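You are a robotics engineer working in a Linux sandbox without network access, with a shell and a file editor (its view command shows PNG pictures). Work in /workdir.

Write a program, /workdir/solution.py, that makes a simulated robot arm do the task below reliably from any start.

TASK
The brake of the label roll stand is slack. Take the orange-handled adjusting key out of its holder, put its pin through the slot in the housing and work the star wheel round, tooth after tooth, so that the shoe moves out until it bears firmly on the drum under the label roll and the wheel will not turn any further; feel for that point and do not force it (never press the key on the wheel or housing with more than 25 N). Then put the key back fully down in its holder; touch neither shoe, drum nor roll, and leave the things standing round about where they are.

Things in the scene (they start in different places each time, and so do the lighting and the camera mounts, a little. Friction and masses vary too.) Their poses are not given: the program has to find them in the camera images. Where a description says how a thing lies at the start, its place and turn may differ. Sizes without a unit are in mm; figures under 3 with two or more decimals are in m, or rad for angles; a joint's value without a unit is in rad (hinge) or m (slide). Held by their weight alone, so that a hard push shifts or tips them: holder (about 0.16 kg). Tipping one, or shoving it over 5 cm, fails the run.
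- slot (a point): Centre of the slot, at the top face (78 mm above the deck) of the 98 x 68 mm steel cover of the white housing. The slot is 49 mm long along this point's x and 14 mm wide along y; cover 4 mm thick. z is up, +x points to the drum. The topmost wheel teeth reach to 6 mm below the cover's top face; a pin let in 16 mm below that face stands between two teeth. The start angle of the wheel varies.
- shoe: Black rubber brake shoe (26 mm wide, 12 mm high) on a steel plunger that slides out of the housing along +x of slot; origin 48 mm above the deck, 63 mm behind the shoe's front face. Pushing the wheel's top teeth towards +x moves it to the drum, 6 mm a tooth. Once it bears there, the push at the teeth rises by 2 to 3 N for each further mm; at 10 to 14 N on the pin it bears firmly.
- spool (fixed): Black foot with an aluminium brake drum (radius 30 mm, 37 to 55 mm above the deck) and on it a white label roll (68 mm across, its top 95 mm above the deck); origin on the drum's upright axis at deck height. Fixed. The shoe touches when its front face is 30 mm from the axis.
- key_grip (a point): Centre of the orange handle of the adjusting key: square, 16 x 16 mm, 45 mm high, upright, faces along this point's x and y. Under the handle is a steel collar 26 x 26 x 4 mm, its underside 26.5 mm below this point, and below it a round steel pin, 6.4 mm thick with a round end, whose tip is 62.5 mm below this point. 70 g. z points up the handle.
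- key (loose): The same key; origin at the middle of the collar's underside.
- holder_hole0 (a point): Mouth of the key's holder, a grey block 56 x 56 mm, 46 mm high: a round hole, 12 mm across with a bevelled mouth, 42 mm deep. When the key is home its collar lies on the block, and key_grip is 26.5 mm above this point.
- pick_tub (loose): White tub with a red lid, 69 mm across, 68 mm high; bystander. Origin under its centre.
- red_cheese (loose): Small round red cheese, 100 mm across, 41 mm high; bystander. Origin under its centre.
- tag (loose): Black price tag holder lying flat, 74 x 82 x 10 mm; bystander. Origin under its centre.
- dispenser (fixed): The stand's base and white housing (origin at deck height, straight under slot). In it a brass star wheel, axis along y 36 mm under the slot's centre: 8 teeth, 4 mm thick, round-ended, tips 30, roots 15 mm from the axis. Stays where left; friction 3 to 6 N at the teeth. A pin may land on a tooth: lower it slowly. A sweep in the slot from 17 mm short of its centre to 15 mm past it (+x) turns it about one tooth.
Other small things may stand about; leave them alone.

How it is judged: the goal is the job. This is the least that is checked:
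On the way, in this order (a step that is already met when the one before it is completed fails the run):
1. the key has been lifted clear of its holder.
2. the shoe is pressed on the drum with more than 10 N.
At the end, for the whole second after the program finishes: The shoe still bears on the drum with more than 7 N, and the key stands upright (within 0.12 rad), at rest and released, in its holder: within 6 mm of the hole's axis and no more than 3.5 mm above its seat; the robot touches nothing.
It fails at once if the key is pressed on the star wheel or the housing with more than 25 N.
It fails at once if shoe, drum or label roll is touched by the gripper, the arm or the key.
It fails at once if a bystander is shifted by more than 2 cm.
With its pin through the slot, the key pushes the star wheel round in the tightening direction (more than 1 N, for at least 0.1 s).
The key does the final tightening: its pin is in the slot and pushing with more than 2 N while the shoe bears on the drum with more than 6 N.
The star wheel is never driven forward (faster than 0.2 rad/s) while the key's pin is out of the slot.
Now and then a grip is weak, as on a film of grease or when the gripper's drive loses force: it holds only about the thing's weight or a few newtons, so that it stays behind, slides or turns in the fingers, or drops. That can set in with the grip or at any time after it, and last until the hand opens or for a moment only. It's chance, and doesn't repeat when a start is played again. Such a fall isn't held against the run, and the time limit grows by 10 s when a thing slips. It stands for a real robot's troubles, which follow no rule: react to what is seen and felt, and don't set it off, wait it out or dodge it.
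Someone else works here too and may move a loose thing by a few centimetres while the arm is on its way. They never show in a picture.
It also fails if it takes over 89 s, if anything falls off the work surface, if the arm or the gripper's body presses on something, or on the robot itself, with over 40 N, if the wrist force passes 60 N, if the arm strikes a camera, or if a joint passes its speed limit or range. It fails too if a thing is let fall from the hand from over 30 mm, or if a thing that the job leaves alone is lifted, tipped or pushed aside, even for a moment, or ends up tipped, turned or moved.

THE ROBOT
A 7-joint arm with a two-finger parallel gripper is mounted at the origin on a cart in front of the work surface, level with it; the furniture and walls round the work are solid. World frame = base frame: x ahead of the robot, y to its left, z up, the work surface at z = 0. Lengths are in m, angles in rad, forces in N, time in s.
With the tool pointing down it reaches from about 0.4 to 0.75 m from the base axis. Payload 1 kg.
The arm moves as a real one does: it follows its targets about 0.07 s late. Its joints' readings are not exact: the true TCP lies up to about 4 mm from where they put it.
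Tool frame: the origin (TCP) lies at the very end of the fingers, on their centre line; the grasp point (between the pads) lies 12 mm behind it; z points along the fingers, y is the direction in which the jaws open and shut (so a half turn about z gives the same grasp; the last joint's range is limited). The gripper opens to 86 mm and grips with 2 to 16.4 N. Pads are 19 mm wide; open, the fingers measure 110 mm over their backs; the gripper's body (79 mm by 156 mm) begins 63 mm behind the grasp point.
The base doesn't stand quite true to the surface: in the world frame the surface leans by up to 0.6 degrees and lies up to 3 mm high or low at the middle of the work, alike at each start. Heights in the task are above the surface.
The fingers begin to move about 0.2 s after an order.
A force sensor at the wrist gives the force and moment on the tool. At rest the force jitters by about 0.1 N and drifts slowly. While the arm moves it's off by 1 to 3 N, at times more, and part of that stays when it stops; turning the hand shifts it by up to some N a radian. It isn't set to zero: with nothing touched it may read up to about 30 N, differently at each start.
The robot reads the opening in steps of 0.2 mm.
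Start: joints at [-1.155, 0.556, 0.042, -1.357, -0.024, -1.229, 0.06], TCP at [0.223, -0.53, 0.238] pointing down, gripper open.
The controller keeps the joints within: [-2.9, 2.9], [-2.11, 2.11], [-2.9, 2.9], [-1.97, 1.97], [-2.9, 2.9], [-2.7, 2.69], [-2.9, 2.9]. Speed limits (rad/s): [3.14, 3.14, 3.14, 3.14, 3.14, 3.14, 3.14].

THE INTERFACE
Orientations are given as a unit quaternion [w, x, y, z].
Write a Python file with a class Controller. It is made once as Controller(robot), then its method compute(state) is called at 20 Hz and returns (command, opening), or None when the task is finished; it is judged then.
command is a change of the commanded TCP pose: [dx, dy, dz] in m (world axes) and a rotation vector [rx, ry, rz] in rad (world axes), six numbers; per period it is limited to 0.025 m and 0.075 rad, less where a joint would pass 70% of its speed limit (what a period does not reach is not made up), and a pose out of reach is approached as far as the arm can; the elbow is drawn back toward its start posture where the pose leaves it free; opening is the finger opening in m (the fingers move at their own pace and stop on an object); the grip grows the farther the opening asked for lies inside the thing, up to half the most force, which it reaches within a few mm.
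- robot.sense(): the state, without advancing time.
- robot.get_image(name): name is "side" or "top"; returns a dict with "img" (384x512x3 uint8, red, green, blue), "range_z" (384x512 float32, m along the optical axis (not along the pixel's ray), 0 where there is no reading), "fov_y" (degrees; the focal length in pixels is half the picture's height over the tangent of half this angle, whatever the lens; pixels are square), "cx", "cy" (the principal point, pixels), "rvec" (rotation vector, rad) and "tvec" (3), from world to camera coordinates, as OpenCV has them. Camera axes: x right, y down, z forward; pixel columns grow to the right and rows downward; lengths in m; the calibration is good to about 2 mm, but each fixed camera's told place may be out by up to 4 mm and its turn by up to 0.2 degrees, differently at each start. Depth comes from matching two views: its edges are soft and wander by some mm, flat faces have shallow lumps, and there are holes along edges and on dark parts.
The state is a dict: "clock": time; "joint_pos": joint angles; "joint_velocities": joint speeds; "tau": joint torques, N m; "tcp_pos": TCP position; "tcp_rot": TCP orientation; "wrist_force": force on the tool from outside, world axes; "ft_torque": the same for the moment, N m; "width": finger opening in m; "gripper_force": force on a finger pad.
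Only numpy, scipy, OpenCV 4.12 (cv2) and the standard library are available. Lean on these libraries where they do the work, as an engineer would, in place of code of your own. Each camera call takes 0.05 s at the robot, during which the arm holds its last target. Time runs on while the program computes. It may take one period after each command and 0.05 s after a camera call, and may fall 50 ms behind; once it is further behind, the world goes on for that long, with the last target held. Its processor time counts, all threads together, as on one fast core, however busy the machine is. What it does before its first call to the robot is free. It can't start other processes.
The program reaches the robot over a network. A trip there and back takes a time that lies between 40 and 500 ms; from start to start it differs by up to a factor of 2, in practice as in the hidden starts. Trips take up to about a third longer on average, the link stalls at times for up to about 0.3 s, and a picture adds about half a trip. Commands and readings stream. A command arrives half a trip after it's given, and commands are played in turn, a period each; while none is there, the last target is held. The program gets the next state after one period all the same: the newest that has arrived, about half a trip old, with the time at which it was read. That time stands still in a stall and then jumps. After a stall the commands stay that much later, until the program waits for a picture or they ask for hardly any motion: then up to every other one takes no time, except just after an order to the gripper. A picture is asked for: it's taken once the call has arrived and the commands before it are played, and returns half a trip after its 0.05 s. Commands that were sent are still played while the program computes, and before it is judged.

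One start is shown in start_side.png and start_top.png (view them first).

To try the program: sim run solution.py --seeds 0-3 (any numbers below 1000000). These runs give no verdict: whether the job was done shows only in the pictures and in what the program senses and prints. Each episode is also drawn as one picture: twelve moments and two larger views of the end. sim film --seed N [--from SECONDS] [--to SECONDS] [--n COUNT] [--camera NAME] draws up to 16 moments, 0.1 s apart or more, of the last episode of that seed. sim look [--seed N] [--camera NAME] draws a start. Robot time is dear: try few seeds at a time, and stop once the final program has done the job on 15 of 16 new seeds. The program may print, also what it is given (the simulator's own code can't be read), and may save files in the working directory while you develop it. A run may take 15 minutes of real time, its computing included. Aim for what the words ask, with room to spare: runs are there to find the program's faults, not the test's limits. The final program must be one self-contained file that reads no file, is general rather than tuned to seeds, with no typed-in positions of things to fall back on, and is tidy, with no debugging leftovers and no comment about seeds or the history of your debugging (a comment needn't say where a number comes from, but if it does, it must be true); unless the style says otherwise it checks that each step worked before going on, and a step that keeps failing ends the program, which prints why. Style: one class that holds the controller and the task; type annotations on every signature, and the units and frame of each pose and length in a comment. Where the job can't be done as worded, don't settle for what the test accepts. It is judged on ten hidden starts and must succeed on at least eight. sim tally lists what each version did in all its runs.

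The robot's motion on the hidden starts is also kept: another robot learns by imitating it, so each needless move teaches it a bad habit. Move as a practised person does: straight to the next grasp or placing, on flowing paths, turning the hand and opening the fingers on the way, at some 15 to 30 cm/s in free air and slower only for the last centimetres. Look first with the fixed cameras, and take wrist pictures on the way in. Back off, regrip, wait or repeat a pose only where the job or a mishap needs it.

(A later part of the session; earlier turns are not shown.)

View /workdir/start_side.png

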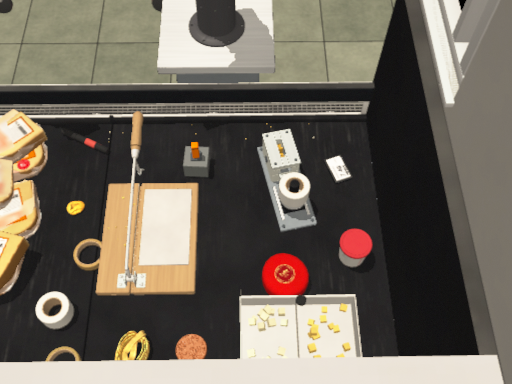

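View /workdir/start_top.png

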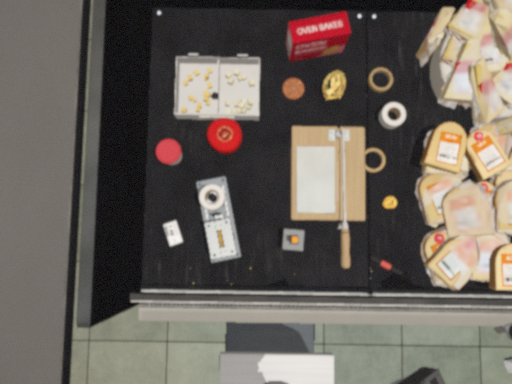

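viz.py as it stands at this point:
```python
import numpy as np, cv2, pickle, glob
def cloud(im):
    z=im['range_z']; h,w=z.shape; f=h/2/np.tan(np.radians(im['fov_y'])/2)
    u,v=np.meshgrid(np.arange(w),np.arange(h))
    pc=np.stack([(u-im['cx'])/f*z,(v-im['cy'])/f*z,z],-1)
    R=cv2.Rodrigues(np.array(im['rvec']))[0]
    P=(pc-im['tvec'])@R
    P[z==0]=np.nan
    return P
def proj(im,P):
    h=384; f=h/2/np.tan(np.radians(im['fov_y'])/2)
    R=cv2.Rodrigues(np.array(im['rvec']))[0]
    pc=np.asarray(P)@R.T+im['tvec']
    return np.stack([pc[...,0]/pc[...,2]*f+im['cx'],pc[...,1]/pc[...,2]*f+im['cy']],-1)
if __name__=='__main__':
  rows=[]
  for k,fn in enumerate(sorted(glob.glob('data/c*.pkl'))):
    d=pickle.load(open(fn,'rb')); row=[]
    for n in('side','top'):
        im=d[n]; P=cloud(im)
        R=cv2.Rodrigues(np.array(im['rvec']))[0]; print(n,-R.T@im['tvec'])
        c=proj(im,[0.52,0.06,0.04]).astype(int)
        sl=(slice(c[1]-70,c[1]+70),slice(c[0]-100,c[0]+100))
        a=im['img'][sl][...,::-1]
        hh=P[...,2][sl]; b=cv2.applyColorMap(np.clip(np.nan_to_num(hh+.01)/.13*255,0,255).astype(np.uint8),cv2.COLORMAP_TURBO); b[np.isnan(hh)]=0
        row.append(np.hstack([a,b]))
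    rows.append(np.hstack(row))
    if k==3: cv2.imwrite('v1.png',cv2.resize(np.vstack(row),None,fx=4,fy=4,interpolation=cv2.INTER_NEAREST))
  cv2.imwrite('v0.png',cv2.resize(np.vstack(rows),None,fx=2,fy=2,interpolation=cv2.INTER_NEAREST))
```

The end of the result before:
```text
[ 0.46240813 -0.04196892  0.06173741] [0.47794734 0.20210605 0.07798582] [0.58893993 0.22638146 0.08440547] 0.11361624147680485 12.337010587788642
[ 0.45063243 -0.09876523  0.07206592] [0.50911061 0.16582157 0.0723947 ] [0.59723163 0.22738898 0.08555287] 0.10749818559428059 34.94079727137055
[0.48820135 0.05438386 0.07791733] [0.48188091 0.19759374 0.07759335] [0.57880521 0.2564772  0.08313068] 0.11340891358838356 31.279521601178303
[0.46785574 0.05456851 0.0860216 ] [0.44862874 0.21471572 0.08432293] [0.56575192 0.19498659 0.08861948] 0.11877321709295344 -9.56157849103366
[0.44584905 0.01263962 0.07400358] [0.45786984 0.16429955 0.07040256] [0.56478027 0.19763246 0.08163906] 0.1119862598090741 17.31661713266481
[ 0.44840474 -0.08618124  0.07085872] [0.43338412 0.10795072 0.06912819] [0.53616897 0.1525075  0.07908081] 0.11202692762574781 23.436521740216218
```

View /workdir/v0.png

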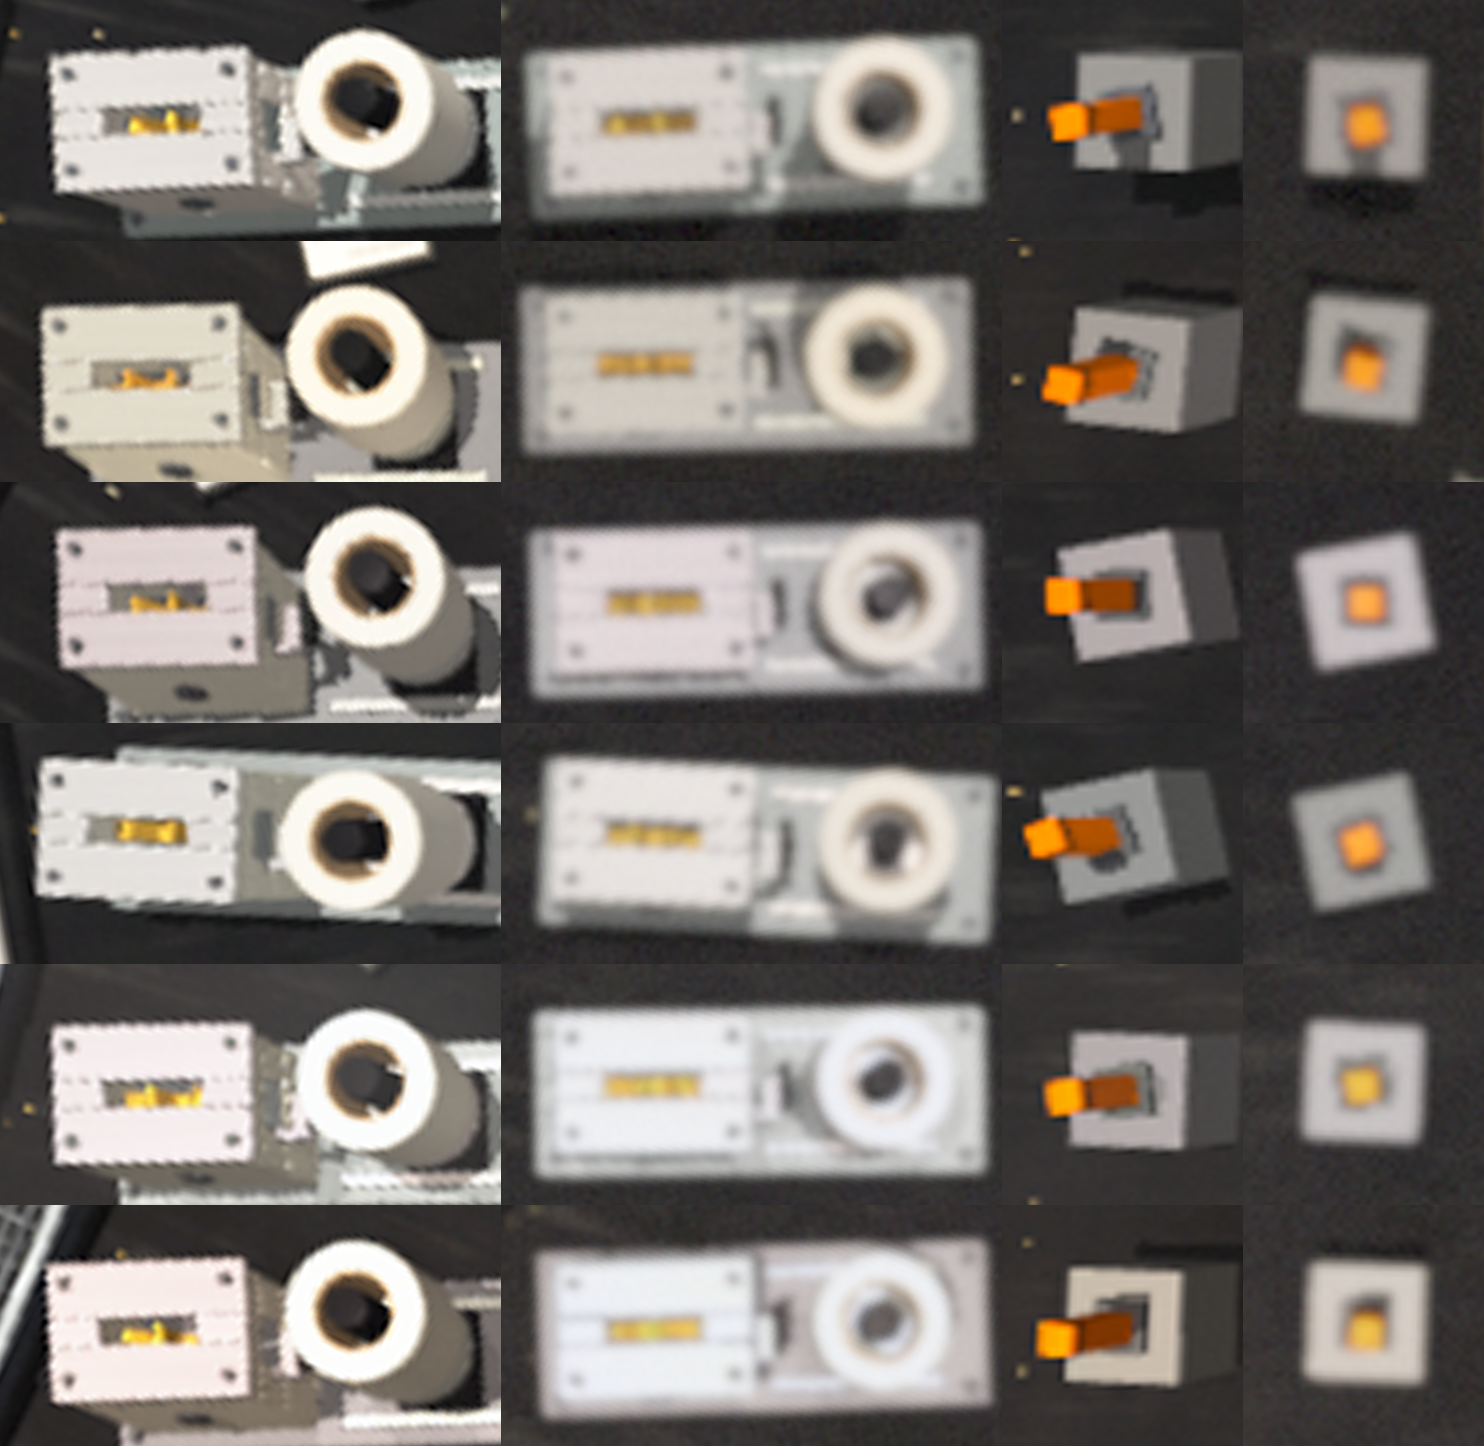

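```bash
cd /workdir; cat > v3.py <<'E'
from viz import *
np.set_printoptions(linewidth=250)
for fn in sorted(glob.glob('data/c*.pkl'))[1:3]:
  d=pickle.load(open(fn,'rb'))
  P=np.vstack([cloud(d[n]).reshape(-1,3) for n in('top','side')]); P=P[~np.isnan(P[:,0])]
  ys=np.arange(-.56,.36,.03); print('    ',(ys*100).round().astype(int))
  for x in np.arange(.15,.75,.03):
    r=[]
    for y in ys:
        m=(abs(P[:,0]-x)<.015)&(abs(P[:,1]-y)<.015)
        r.append(max(-99,int(np.percentile(P[m,2],97)*1000)) if m.sum()>5 else -99)
    print('%.2f'%x,np.array(r))
E
python v3.py; sim look --seed 1
```

```text
     [-56 -53 -50 -47 -44 -41 -38 -35 -32 -29 -26 -23 -20 -17 -14 -11  -8  -5  -2   1   4   7  10  13  16  19  22  25  28  31  34]
0.15 [140 -99 -99 -99 -99 -99 -99 -99 -99 -99 -99 -99 -99 -99  10  10  12  12 424 298  14  12  14  18   7 -99 -99 -99 -99 -99 -99]
0.18 [176 -99 -99 -99 -99 -99 -99 -99 -99 -99 -99 -99 -99 -99 -99 -99 471 473 446 -99 -99 -20  -9 -99 -99 -99 -99 -99 -99 -99 -99]
0.21 [-99 191 -99 -99 -99 -99 -99 -77 -99 -99 -99 -99 -99 -99 598 -99 -99 -99  25 -99 -99 -99  25 -99 -50 -99 -99 -99 -99 -99 -54]
0.24 [137 231 309  -5  31  -6  31   0   0   0   7 659 683 703 688 637  -2  -6  54   0  -1  52  43   1   0  -1  -4  -2  11   7   0]
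0.27 [ 32 223 331  17  10  70  33  45  43  25  22 569 669 697  19  79  26  19  87  79  14  79  62  25  37  29  20  31  29  17  16]
0.30 [109 115 305 108 112 107 108 109 109 112 113 111 113 111 112 116 114 116 118 117 119 118 115 118 118 115 117 114 114 115 113]
0.33 [115 115 111 112 112 110 111 106 109 110 110 112 112 113 114 115 120 121 118 119 120 120 115 115 118 117 120 117 116 119 116]
0.36 [71 52 70 74 72 13 17 18 15 18  9 23 66 24 11 11 13 11 10 12 15 14 18 12 10 11 11 12 14 18 19]
0.39 [ 56  75  78  75  74  65  11  20  20  21   8  10  99 118  19  20   6   9  10  14  13  10  12  11   9  11  13  15  15  17  12]
0.42 [ 63  86  86  76  74  71   7   8  13  23  16  11 107 130  43  55  52  11   7  11  11  10  13  19  19  16  14  15  12  12  11]
0.45 [ 70  85  86  76  75  64   7   9   8   8   1  12 104 129  46  84  85  11   7   9  12  12  30  64  70  42  14  15  14  14  11]
0.48 [ 78  86  82  76  55  34   8  12  11  11   6   7  38 128  27  53  50   8   5   8  15  11  69  86  83  80  26  14  14  13  10]
0.51 [104  99  91  81  34  29   7  13  12  10  11  17  33 113  20  18  15  18  13   9  16  13  83  89  85  86  71  26  21  14   9]
0.54 [106 106  95  87  68  33   7   9  10   8  21  29  43  49  33  34  32  32  21  10  11  10  11  86  88  87  75  51  34  18   8]
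0.57 [100 108 103  89  76  38   8  12  20  12  20  27  46  47  35  37  38  35  12  10   9   8  10  10  82  84  99  96  38  14  10]
0.60 [ 80 106 104  89  76  40  28  10  18  11  12  31  40  68  35  36  38  35  14   9  11   8  13  11  12  99 107 103  56  13  15]
0.63 [ 58  91  96  79  42  40  29   7   6  10  19  32  43  66  36  33  34  33  16   6  10   9   9  10   9  98 102  96  23  12  12]
0.66 [61 61 72 73 64 61  8  2  6 13 17 27 51 63 40 37 38 38 21  6  8  7 10 14  8 10 22 27 35 22  9]
0.69 [63 61 77 82 79 75 61  4 12 15 13 29 58 65 40 38 40 39 16 10  7  6 19 14 12 11 11 67 72 74 14]
0.72 [66 62 70 83 83 79  6  7  8 13 22 29 42 61 38 35 36 34 13 11  8 37 43 44 34 15 11 73 76 75 19]
     [-56 -53 -50 -47 -44 -41 -38 -35 -32 -29 -26 -23 -20 -17 -14 -11  -8  -5  -2   1   4   7  10  13  16  19  22  25  28  31  34]
0.15 [-99 -99 -99 -99 -99 -99 -99 -99 -99 -99 -99 -99 -99 -15   7  14 333 419 398 305 300   8  10  12 -99 -99 -99 -99 -99 -99 -99]
0.18 [-99 -99 -99 -99 -99 -99 -99 -99 -99 -99 -99 -39 458 -99 -99 -99 -99 443 -99 -99 -99  -9 -99 -99 -99 -99 -99 -99 -99 -99 -99]
0.21 [-99 -99 -99 -99 -99 -99 -99 -99 -99 -99 -99 -99 -99 -99 -99 -99 -99 -99 -99 -99 -99  22 -99 -99 -97 -99 -99 -99 -99 -99 -99]
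0.24 [  3   3   0   0  -4  -3  -3   2   3   1   1 663 695 706 688   2   0   0   0   3   5  56  46   7   3   3   0   0   0  -3  14]
0.27 [ 11  10  23  17  29  33  13   9   9  20  23 625 690 705  18  15  24  31  14  19  24  84  57  35  15  16  40  60  23  26  18]
0.30 [116 116 108 113 111 113 109 108 111 111 113 111 108 110 113 114 114 117 117 116 118 114 110 112 115 118 116 116 113 117 116]
0.33 [112 116 116 113 109 108 112 113 112 114 114 113 112 114 114 112 110 116 119 117 118 119 113 115 116 114 116 120 116 115 117]
0.36 [37 59 75 80 69 12 15 16  9 10 10 16 40 37 13 17 18 14 14 12  9 11 11 10 10 14 15 14 15 15 13]
0.39 [ 54  82  81  82  81  62  10  18  19  16  11  13  99 117  11  13  13  11  10   8   8  13  14  10  16  35  25  15  16  14  11]
0.42 [ 62  85  84  82  80  75   7  10  10  20  18  16 100 131  10  10  12  13  11  10  14  18  12  12  31  77  64  22  21  23  15]
0.45 [ 65  80  82  83  81  43  12  14   9   5  12  14  43 126   8   7   8  11  10  22  40  50  15  28  84  89  86  42  21  22  17]
0.48 [ 98  79  77  75  40  40  11  12   8   7   8  10  79 126   8   9   9  11  12  25  80  85  33  23  83  84  86  77  20  16  12]
0.51 [110 102  92  82  31  17  10   6   5   6  14  20  52 113  14  10   9  11   9  15  59  71  25   9  79  86  87  84  23  33  12]
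0.54 [114 107  96  83  62  37   9   9   8   8  19  34  50  44  29  31  32  29  11  10  18  15   7  10  15  83  78  82  85  57  13]
0.57 [115 111  98  86  75  38  10  11  17   9  15  33  55  72  34  34  39  34  16  10  14  14   8   9  10  16  84 100 103  73  11]
0.60 [108 110 101  85  60  40  30  10  14  10  17  32  59  70  36  35  38  37  16   7  11  12  11   9  10  12  77 101 101  26  11]
0.63 [ 93 107  99  67  41  41  30   9   8   8  17  33  56  67  39  34  35  37  12   8  11  11  15  12   9  10  12  95  85  16  10]
0.66 [73 44 72 73 66 38  6  6  7 17 18 30 54 68 38 35 37 35 17 10 11 12 13  9 10 10 10 13 14  7  5]
0.69 [74 66 75 78 80 77  5  9 15 18 16 29 61 66 39 38 37 39 19  7 12 13 10 12 11 10  9  8 10 11 18]
0.72 [69 70 77 75 79 77  7  9 12 22 29 32 45 67 36 37 37 38 15  7 41 45 43 22  8 13 14 11 15 69 67]
picture: /workdir/pics/look_1.png
```

```bash
cd /workdir; cat > cap2.py <<'E'
import numpy as np, pickle, sys
from scipy.spatial.transform import Rotation as Ro
def R(q): return Ro.from_quat(q,scalar_first=True)
def down(yaw): return Ro.from_euler('z',yaw+np.pi/2)*Ro.from_euler('x',np.pi)  # tool y along yaw
class Controller:
    def __init__(s, robot):
        s.r=robot; s.st=robot.sense(); s.g=s.run(); s.log=[]; s.pics=[]; s.op=.086
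        s.p=s.st['tcp_pos'].copy(); s.R=R(s.st['tcp_rot'])
    def step(s,p,Rn):
        c=np.r_[p-s.p,(Rn*s.R.inv()).as_rotvec()]; s.p=p.copy(); s.R=Rn
        s.log.append((s.st,s.p.copy(),s.R.as_quat(scalar_first=True),s.op)); yield c,s.op
    def move(s,p,yaw,T):
        p0=s.p.copy(); R0=s.R; rv=(down(yaw)*R0.inv()).as_rotvec(); n=int(T*20)
        for i in range(1,n+1):
            t=i/n; u=t**3*(10-15*t+6*t*t)
            yield from s.step(p0+u*(np.array(p)-p0),Ro.from_rotvec(rv*u)*R0)
    def wait(s,n):
        for i in range(n): yield from s.step(s.p,s.R)
    def pic(s): s.pics.append(({n:s.r.get_image(n) for n in('side','top')},s.r.sense()))
    def run(s):
        s.pic(); yield from s.wait(10)
        s.op=.04
        yield from s.move([.468,.055,.2],0.3,3); yield from s.wait(15); s.pic()
        yield from s.move([.468,.055,.125],0.3,.8); yield from s.wait(15); s.pic()
        yield from s.move([.468,.055,.2],0.3,.8)
        yield from s.move([.449,.215,.16],-.17,1.5); yield from s.wait(15); s.pic()
        s.op=.016
        yield from s.move([.449,.215,.125],-.17,.7); yield from s.wait(15); s.pic()
        yield from s.move([.479,.215,.125],-.17,3); yield from s.wait(15)
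        yield from s.move([.449,.215,.125],.6,1.5); yield from s.wait(15); s.pic()
        pickle.dump((s.log,s.pics),open('/workdir/data/m.pkl','wb'))
    def compute(s,state):
        s.st=state
        return next(s.g,None)
E
sim run cap2.py --seeds 0; ls pics; cat > v4.py <<'E'
from viz import *
from scipy.spatial.transform import Rotation as Ro
np.set_printoptions(linewidth=250,precision=2,suppress=True)
log,pics=pickle.load(open('data/m.pkl','rb'))
for st,p,q,op in log[::3]:
    print('%.2f'%st['clock'],p*1e3,(st['tcp_pos']-p)*1e3,np.degrees((Ro.from_quat(st['tcp_rot'],scalar_first=True)*Ro.from_quat(q,scalar_first=True).inv()).as_rotvec()),st['wrist_force'],st['ft_torque'],st['width'])
rows=[]
for ims,st in pics[1:]:
    r=[]
    for n in('side','top'):
        c=proj(ims[n],st['tcp_pos']).astype(int); r.append(ims[n]['img'][c[1]-90:c[1]+60,c[0]-50:c[0]+50]) 
    rows.append(np.vstack(r)); print(st['joint_pos'])
cv2.imwrite('v0.png',cv2.resize(np.hstack(rows)[...,::-1],None,fx=4,fy=4,interpolation=cv2.INTER_CUBIC))
E
python v4.py
```

View /workdir/v0.png

```text
seed 0: ran (21.57 s, 0.17 s of it while the program computed)
  peaks (forces smoothed over 0.04 s; joint_speed as a share of its limit): {'wrist_N': 2.09, 'joint_speed': 0.31}
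seed 0 drawn, picture: /workdir/pics/film_7_0.png
1 run
film_7_0.png
look_1.png
0.00 [ 222.74 -525.12  228.87] [0. 0. 0.] [0. 0. 0.] [ 3.04  5.59 -9.35] [ 0.17 -0.02  0.05] 0.08556
0.68 [ 222.74 -525.12  228.87] [ 0.01 -0.66  1.12] [-0.15 -0.03 -0.01] [ 2.64  5.28 -8.19] [ 0.15 -0.01  0.05] 0.08556
0.83 [ 222.74 -525.12  228.87] [ 0.06 -0.66  1.13] [-0.15 -0.04 -0.  ] [ 2.9   5.43 -8.08] [ 0.16 -0.01  0.05] 0.08556
0.99 [ 222.74 -525.12  228.87] [ 0.04 -0.59  1.02] [-0.14 -0.03 -0.  ] [ 3.19  5.59 -8.47] [ 0.16 -0.02  0.05] 0.08556
1.12 [ 223.02 -524.45  228.83] [-0.29 -1.14  0.81] [-0.11 -0.02 -0.21] [ 3.    5.5  -8.72] [ 0.16 -0.02  0.05] 0.08556
1.30 [ 224.84 -520.15  228.62] [-2.07 -5.43  1.04] [-0.11 -0.01 -1.49] [ 3.08  5.32 -8.46] [ 0.16 -0.01  0.05] 0.08556
1.44 [ 229.26 -509.68  228.1 ] [ -6.49 -15.96   1.65] [-0.13  0.01 -4.57] [ 3.01  5.22 -8.59] [ 0.15 -0.02  0.05] 0.083536
1.60 [ 236.94 -491.52  227.2 ] [-13.93 -33.64   7.16] [-0.74 -0.18 -8.94] [ 2.64  5.75 -8.32] [0.14 0.02 0.05] 0.058512
1.73 [ 248.13 -465.07  225.88] [-21.51 -52.06  10.24] [ -0.94  -0.29 -14.35] [ 2.87  5.68 -8.92] [0.14 0.02 0.04] 0.041952
1.89 [ 262.74 -430.51  224.16] [-27.01 -67.18  11.92] [ -0.93  -0.46 -18.87] [ 3.53  5.29 -8.27] [0.14 0.01 0.05] 0.040112
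2.04 [ 280.42 -388.69  222.08] [-33.79 -83.2   13.02] [ -0.84  -0.58 -23.67] [ 3.35  5.4  -8.85] [0.13 0.02 0.04] 0.039928
2.17 [ 300.59 -340.97  219.7 ] [ -42.17 -103.2    14.37] [ -0.7   -0.69 -29.66] [ 1.58  5.11 -9.06] [0.12 0.01 0.03] 0.039928
2.33 [ 322.53 -289.09  217.12] [ -45.93 -112.47   15.3 ] [ -0.47  -0.83 -32.51] [ 2.18  6.16 -7.95] [0.09 0.02 0.03] 0.039928
2.48 [ 345.37 -235.06  214.43] [ -47.69 -117.02   16.  ] [ -0.2   -0.91 -35.17] [ 1.26  4.6  -9.04] [ 0.08 -0.    0.01] 0.039928
2.65 [ 368.21 -181.04  211.75] [ -46.13 -113.75   16.26] [  0.1   -0.93 -37.07] [ 2.03  4.74 -8.49] [ 0.07 -0.02  0.  ] 0.039928
2.79 [ 390.14 -129.15  209.16] [ -46.6  -115.21   16.68] [  0.27  -0.83 -40.4 ] [ 2.22  5.11 -9.6 ] [ 0.07 -0.04 -0.01] 0.039928
2.92 [410.32 -81.43 206.79] [ -46.49 -115.67   16.97] [  0.36  -0.71 -43.16] [ 2.97  3.98 -8.83] [ 0.05 -0.05 -0.02] 0.039928
3.10 [428.   -39.61 204.71] [-37.9  -96.13  17.13] [  0.65  -0.71 -40.66] [ 2.29  5.29 -7.93] [ 0.04 -0.05 -0.03] 0.039928
3.24 [442.61  -5.05 202.99] [-34.73 -83.76  17.41] [  0.94  -0.59 -38.9 ] [ 2.36  3.84 -7.86] [ 0.09 -0.1  -0.03] 0.039928
3.38 [453.79  21.4  201.67] [-31.4  -72.81  15.77] [  0.98  -0.31 -35.71] [ 1.18  3.29 -9.1 ] [ 0.09 -0.12 -0.04] 0.039928
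3.54 [461.47  39.56 200.77] [-21.75 -51.77  14.71] [  1.07  -0.27 -29.34] [  2.44   3.46 -10.11] [ 0.09 -0.12 -0.03] 0.039928
3.70 [465.9   50.03 200.25] [-14.16 -34.09  13.7 ] [  1.09  -0.18 -24.  ] [ 2.04  3.29 -8.31] [ 0.11 -0.14 -0.04] 0.039928
3.85 [467.72  54.33 200.03] [ -8.26 -20.22  12.92] [  1.1   -0.13 -19.81] [ 2.54  3.38 -8.3 ] [ 0.1  -0.14 -0.03] 0.039928
3.98 [468.  55. 200.] [-3.06 -8.62 11.83] [  1.22  -0.03 -16.76] [ 1.7   3.95 -7.96] [ 0.12 -0.15 -0.03] 0.039928
4.12 [468.  55. 200.] [-0.28 -4.76 10.47] [  1.12   0.09 -15.31] [ 2.3   2.88 -8.65] [ 0.09 -0.16 -0.04] 0.039928
4.30 [468.  55. 200.] [ 0.51 -5.02  9.83] [  1.06   0.16 -15.1 ] [ 2.32  3.45 -8.62] [ 0.09 -0.16 -0.05] 0.039928
4.44 [468.  55. 200.] [ 0.53 -5.06  9.68] [  1.1    0.2  -15.18] [ 2.21  3.3  -8.85] [ 0.09 -0.16 -0.04] 0.039928
4.60 [468.  55. 200.] [ 0.56 -4.86  9.62] [  1.13   0.21 -15.2 ] [ 2.21  3.42 -8.7 ] [ 0.09 -0.15 -0.03] 0.039928
4.75 [468.  55. 200.] [ 0.57 -4.77  9.6 ] [  1.15   0.22 -15.21] [ 2.07  3.16 -8.46] [ 0.09 -0.15 -0.04] 0.039928
5.54 [468.    55.   196.34] [ 0.57 -4.67 13.23] [  1.16   0.22 -15.22] [ 2.04  3.04 -8.68] [ 0.07 -0.15 -0.05] 0.039928
5.68 [468.    55.   179.36] [ 0.5  -4.69 30.2 ] [  1.17   0.22 -15.22] [ 2.3   3.21 -8.36] [ 0.08 -0.16 -0.04] 0.039928
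5.83 [468.   55.  153.8] [ 1.07 -5.06 53.18] [  1.16   0.17 -15.28] [ 1.63  3.09 -8.45] [ 0.09 -0.1  -0.05] 0.039928
5.96 [468.    55.   132.76] [ 4.5  -4.29 62.76] [  1.29  -0.26 -15.25] [ 2.67  3.43 -7.38] [ 0.09 -0.14 -0.04] 0.039928
6.13 [468.    55.   125.17] [ 3.29 -3.95 39.86] [  1.32   0.01 -15.31] [ 1.41  3.06 -8.6 ] [ 0.09 -0.14 -0.04] 0.039928
6.29 [468.  55. 125.] [ 2.62 -4.23 17.04] [  1.24   0.18 -15.27] [ 1.5   2.84 -8.58] [ 0.1  -0.15 -0.04] 0.039928
6.42 [468.  55. 125.] [ 1.64 -4.53  9.76] [  1.18   0.24 -15.23] [ 1.64  3.23 -9.12] [ 0.09 -0.14 -0.04] 0.039928
6.59 [468.  55. 125.] [ 0.65 -4.65  9.84] [  1.17   0.2  -15.22] [ 1.87  3.47 -8.72] [ 0.1  -0.14 -0.04] 0.039928
6.74 [468.  55. 125.] [-0.92 -4.88  9.11] [  1.12   0.34 -15.22] [ 1.84  3.55 -8.49] [ 0.1  -0.14 -0.05] 0.039928
6.89 [468.  55. 125.] [-1.16 -4.95  8.75] [  1.12   0.37 -15.22] [ 1.95  3.42 -8.08] [ 0.1  -0.14 -0.04] 0.039928
7.67 [468.   55.  126.2] [ 0.55 -4.65  8.37] [  1.16   0.22 -15.22] [ 2.22  3.54 -8.62] [ 0.09 -0.15 -0.05] 0.039928
7.83 [468.   55.  138.5] [ 0.52 -4.65 -3.94] [  1.16   0.23 -15.22] [ 2.29  3.56 -8.78] [ 0.1  -0.16 -0.05] 0.039928
7.95 [468.   55.  162.5] [  0.12  -4.95 -27.09] [  1.14   0.33 -15.25] [ 2.06  3.51 -8.64] [ 0.09 -0.15 -0.04] 0.039928
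8.11 [468.   55.  186.5] [ -1.75  -5.09 -42.71] [  1.03   0.86 -15.27] [ 1.84  3.24 -9.16] [ 0.08 -0.14 -0.05] 0.039928
8.24 [468.   55.  198.8] [ -0.31  -4.89 -32.58] [  1.08   0.59 -15.25] [ 2.26  3.45 -8.25] [ 0.09 -0.16 -0.04] 0.039928
8.42 [467.99  55.06 199.99] [ 0.52 -4.92 -4.67] [  1.12   0.39 -15.24] [ 1.72  3.18 -7.66] [ 0.09 -0.15 -0.04] 0.039928
8.57 [467.63  58.07 199.23] [ 1.13 -7.87  8.37] [  1.15   0.27 -14.73] [ 2.37  3.41 -8.24] [ 0.09 -0.15 -0.04] 0.039928
8.69 [466.35  68.88 196.53] [  1.66 -18.67  11.98] [  1.14   0.35 -12.92] [ 1.9   3.28 -8.71] [ 0.09 -0.15 -0.04] 0.039928
8.85 [464.01  88.58 191.6 ] [  3.67 -36.82  17.47] [ 1.13  0.25 -9.91] [ 1.89  3.27 -8.87] [ 0.07 -0.16 -0.05] 0.039928
9.03 [460.85 115.24 184.94] [  6.78 -51.46  24.36] [ 1.22 -0.2  -7.48] [ 1.8   2.6  -7.89] [ 0.05 -0.14 -0.04] 0.039928
9.18 [457.32 144.97 177.51] [  9.86 -61.07  28.74] [ 1.32 -0.56 -5.77] [ 1.87  2.86 -8.41] [ 0.06 -0.12 -0.04] 0.039928
9.32 [453.97 173.14 170.46] [ 10.89 -61.85  29.68] [ 1.4  -0.74 -5.43] [ 2.56  3.44 -8.56] [ 0.06 -0.14 -0.04] 0.039928
9.45 [451.32 195.5  164.87] [  9.26 -59.29  28.21] [ 1.38 -0.66 -5.76] [ 2.19  3.56 -7.57] [ 0.07 -0.13 -0.05] 0.039928
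9.62 [449.67 209.32 161.42] [  4.31 -40.17  21.61] [ 1.29 -0.41 -8.89] [ 3.28  3.87 -8.01] [ 0.09 -0.12 -0.05] 0.039928
9.75 [449.05 214.57 160.11] [  2.58 -25.73  18.07] [  1.31  -0.43 -11.18] [ 1.55  3.35 -8.61] [ 0.09 -0.1  -0.04] 0.039928
9.93 [449. 215. 160.] [ 0.44 -8.81 13.71] [  1.31  -0.43 -13.92] [ 1.72  4.17 -8.76] [ 0.08 -0.1  -0.03] 0.039928
10.06 [449. 215. 160.] [ 0.26 -4.21 11.82] [  1.27  -0.44 -14.89] [ 1.9   4.7  -8.46] [ 0.09 -0.11 -0.04] 0.039928
10.22 [449. 215. 160.] [ 0.56 -4.94 10.54] [  1.16  -0.38 -15.22] [ 1.64  3.65 -8.54] [ 0.06 -0.12 -0.04] 0.039928
10.38 [449. 215. 160.] [ 0.67 -5.09  9.99] [  1.15  -0.35 -15.28] [ 1.85  3.65 -8.31] [ 0.06 -0.11 -0.04] 0.039928
10.53 [449. 215. 160.] [ 0.6  -4.89  9.75] [  1.14  -0.33 -15.29] [ 1.68  3.82 -8.46] [ 0.07 -0.11 -0.04] 0.039928
10.68 [449.   215.   159.89] [ 0.58 -4.84  9.77] [  1.13  -0.33 -15.31] [ 1.73  3.81 -8.31] [ 0.06 -0.11 -0.04] 0.039928
11.43 [449.   215.   154.94] [ 0.54 -4.74 14.67] [  1.13  -0.33 -15.24] [ 1.63  4.04 -8.41] [ 0.06 -0.11 -0.04] 0.039928
11.59 [449.  215.  142.5] [ 0.78 -4.64 27.08] [  1.16  -0.37 -15.22] [ 1.43  3.92 -8.09] [ 0.07 -0.1  -0.04] 0.039928
11.73 [449.   215.   130.06] [ 3.73 -3.22 36.04] [  1.38  -0.69 -15.23] [ 2.54  3.16 -7.78] [ 0.06 -0.12 -0.04] 0.033856
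11.88 [449.   215.   125.11] [ 2.76 -3.56 29.17] [  1.3   -0.57 -15.22] [ 1.7   3.07 -8.51] [ 0.06 -0.13 -0.04] 0.017296
12.02 [449. 215. 125.] [ 0.91 -4.46 16.05] [  1.13  -0.31 -15.23] [ 1.52  2.96 -9.38] [ 0.05 -0.1  -0.03] 0.016008
12.18 [449. 215. 125.] [ 0.53 -4.73  9.31] [  1.1   -0.27 -15.23] [ 1.75  3.65 -9.04] [ 0.06 -0.11 -0.04] 0.016008
12.34 [449. 215. 125.] [ 0.73 -4.67  9.37] [  1.13  -0.33 -15.23] [ 1.52  4.08 -8.44] [ 0.08 -0.1  -0.04] 0.016008
12.49 [449. 215. 125.] [ 0.72 -4.68  9.48] [  1.14  -0.34 -15.23] [ 1.73  4.24 -8.27] [ 0.08 -0.11 -0.04] 0.016008
12.64 [449. 215. 125.] [ 0.69 -4.69  9.55] [  1.14  -0.35 -15.23] [ 1.85  4.07 -8.21] [ 0.08 -0.13 -0.04] 0.016008
13.41 [449.01 215.   125.  ] [ 0.5  -4.76  9.55] [  1.14  -0.34 -15.23] [ 1.79  3.66 -8.41] [ 0.07 -0.11 -0.04] 0.016008
13.53 [449.15 215.   125.  ] [ 0.36 -4.78  9.56] [  1.14  -0.34 -15.23] [ 1.79  3.96 -8.45] [ 0.07 -0.1  -0.05] 0.016008
13.71 [449.58 215.   125.  ] [-0.08 -4.77  9.54] [  1.14  -0.34 -15.2 ] [ 1.73  3.75 -8.34] [ 0.06 -0.11 -0.05] 0.016008
13.83 [450.38 215.   125.  ] [-0.9  -5.06  9.6 ] [  1.14  -0.34 -15.26] [ 1.51  3.65 -8.37] [ 0.06 -0.11 -0.04] 0.016008
14.00 [451.6 215.  125. ] [-2.38 -5.2   9.58] [  1.1   -0.29 -15.22] [ 1.52  4.1  -8.01] [ 0.08 -0.1  -0.04] 0.016008
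14.16 [453.25 215.   125.  ] [-4.23 -5.23  8.68] [  1.02  -0.15 -15.2 ] [ 1.48  4.08 -8.46] [ 0.07 -0.1  -0.04] 0.016008
14.31 [455.3 215.  125. ] [-4.18 -4.08  9.26] [  1.1   -0.26 -15.13] [ 1.5   3.86 -8.32] [ 0.07 -0.1  -0.04] 0.016008
14.44 [457.67 215.   125.  ] [-5.09 -3.31  9.43] [  1.13  -0.29 -15.06] [ 1.66  3.83 -8.79] [ 0.07 -0.11 -0.03] 0.016008
14.60 [460.29 215.   125.  ] [-4.96 -4.3   9.56] [  1.13  -0.31 -15.21] [ 1.65  3.78 -8.57] [ 0.05 -0.11 -0.04] 0.016008
14.76 [463.06 215.   125.  ] [-4.78 -5.24  9.64] [  1.13  -0.32 -15.36] [ 1.64  3.72 -8.61] [ 0.06 -0.12 -0.04] 0.016008
14.91 [465.87 215.   125.  ] [-4.69 -5.94  9.73] [  1.13  -0.33 -15.47] [ 1.44  3.44 -8.78] [ 0.06 -0.12 -0.03] 0.016008
15.04 [468.6 215.  125. ] [-4.81 -6.08  9.73] [  1.11  -0.35 -15.44] [ 1.27  3.6  -8.51] [ 0.06 -0.11 -0.04] 0.016008
15.19 [471.15 215.   125.  ] [-4.82 -5.13  9.61] [  1.13  -0.32 -15.32] [ 1.81  3.93 -8.12] [ 0.07 -0.11 -0.04] 0.016008
15.35 [473.43 215.   125.  ] [-4.23 -4.96  9.58] [  1.13  -0.32 -15.27] [ 1.73  3.41 -8.7 ] [ 0.06 -0.11 -0.04] 0.016008
15.48 [475.34 215.   125.  ] [-3.88 -4.86  9.58] [  1.13  -0.32 -15.25] [ 1.14  3.75 -8.25] [ 0.07 -0.1  -0.04] 0.016008
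15.66 [476.85 215.   125.  ] [-2.74 -4.79  9.58] [  1.13  -0.33 -15.24] [ 2.43  3.63 -8.94] [ 0.07 -0.13 -0.04] 0.016008
15.81 [477.94 215.   125.  ] [-1.92 -4.78  9.57] [  1.13  -0.33 -15.24] [ 1.75  3.75 -8.55] [ 0.07 -0.12 -0.04] 0.016008
15.94 [478.6 215.  125. ] [-1.24 -4.76  9.59] [  1.13  -0.33 -15.24] [ 1.64  4.28 -8.58] [ 0.08 -0.11 -0.04] 0.016008
16.10 [478.92 215.   125.  ] [-0.42 -4.74  9.59] [  1.14  -0.33 -15.23] [ 1.9   4.06 -8.37] [ 0.08 -0.11 -0.05] 0.016008
16.26 [479. 215. 125.] [ 0.19 -4.75  9.59] [  1.13  -0.33 -15.23] [ 1.65  3.94 -8.45] [ 0.07 -0.11 -0.04] 0.016008
16.40 [479. 215. 125.] [ 0.48 -4.74  9.63] [  1.14  -0.33 -15.23] [ 1.24  3.75 -8.38] [ 0.07 -0.1  -0.04] 0.016008
16.55 [479. 215. 125.] [ 0.54 -4.73  9.61] [  1.14  -0.33 -15.23] [ 1.44  4.06 -8.38] [ 0.07 -0.11 -0.05] 0.016008
16.70 [479. 215. 125.] [ 0.55 -4.73  9.6 ] [  1.14  -0.33 -15.22] [ 1.51  3.89 -8.45] [ 0.07 -0.1  -0.05] 0.016008
16.85 [479. 215. 125.] [ 0.56 -4.73  9.61] [  1.13  -0.33 -15.22] [ 1.45  4.03 -8.4 ] [ 0.07 -0.11 -0.04] 0.016008
16.98 [479. 215. 125.] [ 0.58 -4.73  9.61] [  1.13  -0.33 -15.21] [ 1.71  3.94 -8.29] [ 0.07 -0.12 -0.04] 0.016008
17.16 [478.92 215.   125.  ] [ 0.66 -4.71  9.59] [  1.13  -0.33 -15.33] [ 1.46  3.86 -8.35] [ 0.07 -0.11 -0.04] 0.016008
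17.31 [477.94 215.   125.  ] [ 1.67 -4.73  9.6 ] [  1.14  -0.31 -16.77] [ 1.4   3.86 -8.53] [ 0.07 -0.11 -0.04] 0.016008
17.46 [475.34 215.   125.  ] [ 4.3  -4.67  9.58] [  1.15  -0.28 -20.48] [ 1.38  3.73 -8.64] [ 0.05 -0.1  -0.03] 0.016008
17.61 [471.15 215.   125.  ] [ 8.79 -4.02  9.28] [  1.17  -0.21 -25.12] [ 1.47  4.27 -8.89] [ 0.06 -0.1  -0.05] 0.016008
17.76 [465.87 215.   125.  ] [10.71 -4.37  7.11] [  1.     0.15 -29.09] [ 1.19  3.7  -8.98] [ 0.07 -0.1  -0.05] 0.016008
17.91 [460.29 215.   125.  ] [12.52 -4.33  7.37] [  1.03   0.25 -31.17] [ 2.09  4.05 -8.7 ] [ 0.07 -0.14 -0.04] 0.016008
18.06 [455.3 215.  125. ] [12.28 -4.44  7.5 ] [  1.01   0.4  -30.81] [ 1.67  3.67 -8.55] [ 0.09 -0.14 -0.05] 0.016008
18.21 [451.6 215.  125. ] [10.45 -4.47  7.67] [  0.99   0.53 -28.11] [ 1.26  2.97 -8.97] [ 0.1  -0.14 -0.03] 0.016008
18.36 [449.58 215.   125.  ] [ 7.5  -4.51  7.79] [  0.97   0.63 -23.78] [ 2.18  3.2  -7.47] [ 0.1  -0.15 -0.04] 0.016008
18.50 [449.01 215.   125.  ] [ 4.55 -4.52  7.9 ] [  0.95   0.69 -19.44] [ 1.96  3.05 -8.45] [ 0.11 -0.17 -0.04] 0.016008
18.66 [449. 215. 125.] [ 2.96 -4.54  8.12] [  0.99   0.64 -16.99] [ 2.81  3.54 -9.03] [ 0.12 -0.19 -0.04] 0.016008
18.80 [449. 215. 125.] [ 1.58 -5.03  8.98] [  1.     0.6  -15.46] [ 2.33  3.64 -8.57] [ 0.12 -0.17 -0.03] 0.016008
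18.96 [449. 215. 125.] [ 0.67 -4.29  9.14] [  1.04   0.61 -15.05] [ 2.56  3.29 -8.58] [ 0.11 -0.16 -0.03] 0.016008
19.10 [449. 215. 125.] [-0.07 -5.61  9.36] [  0.98   0.62 -15.18] [ 2.63  2.97 -8.43] [ 0.1  -0.17 -0.04] 0.016008
19.25 [449. 215. 125.] [-1.12 -5.59  9.56] [  0.98   0.63 -15.18] [ 2.25  3.51 -8.49] [ 0.12 -0.17 -0.04] 0.016008
[-0.04  0.34  0.24 -1.79 -0.07 -1.02 -1.38]
[ 0.08  0.47  0.09 -1.85 -0.03 -0.82 -1.43]
[ 0.5   0.48 -0.04 -1.71  0.04 -0.93 -0.69]
[ 0.51  0.53 -0.05 -1.75  0.05 -0.84 -0.7 ]
[ 0.43  0.51  0.07 -1.77 -0.02 -0.86 -1.41]
```

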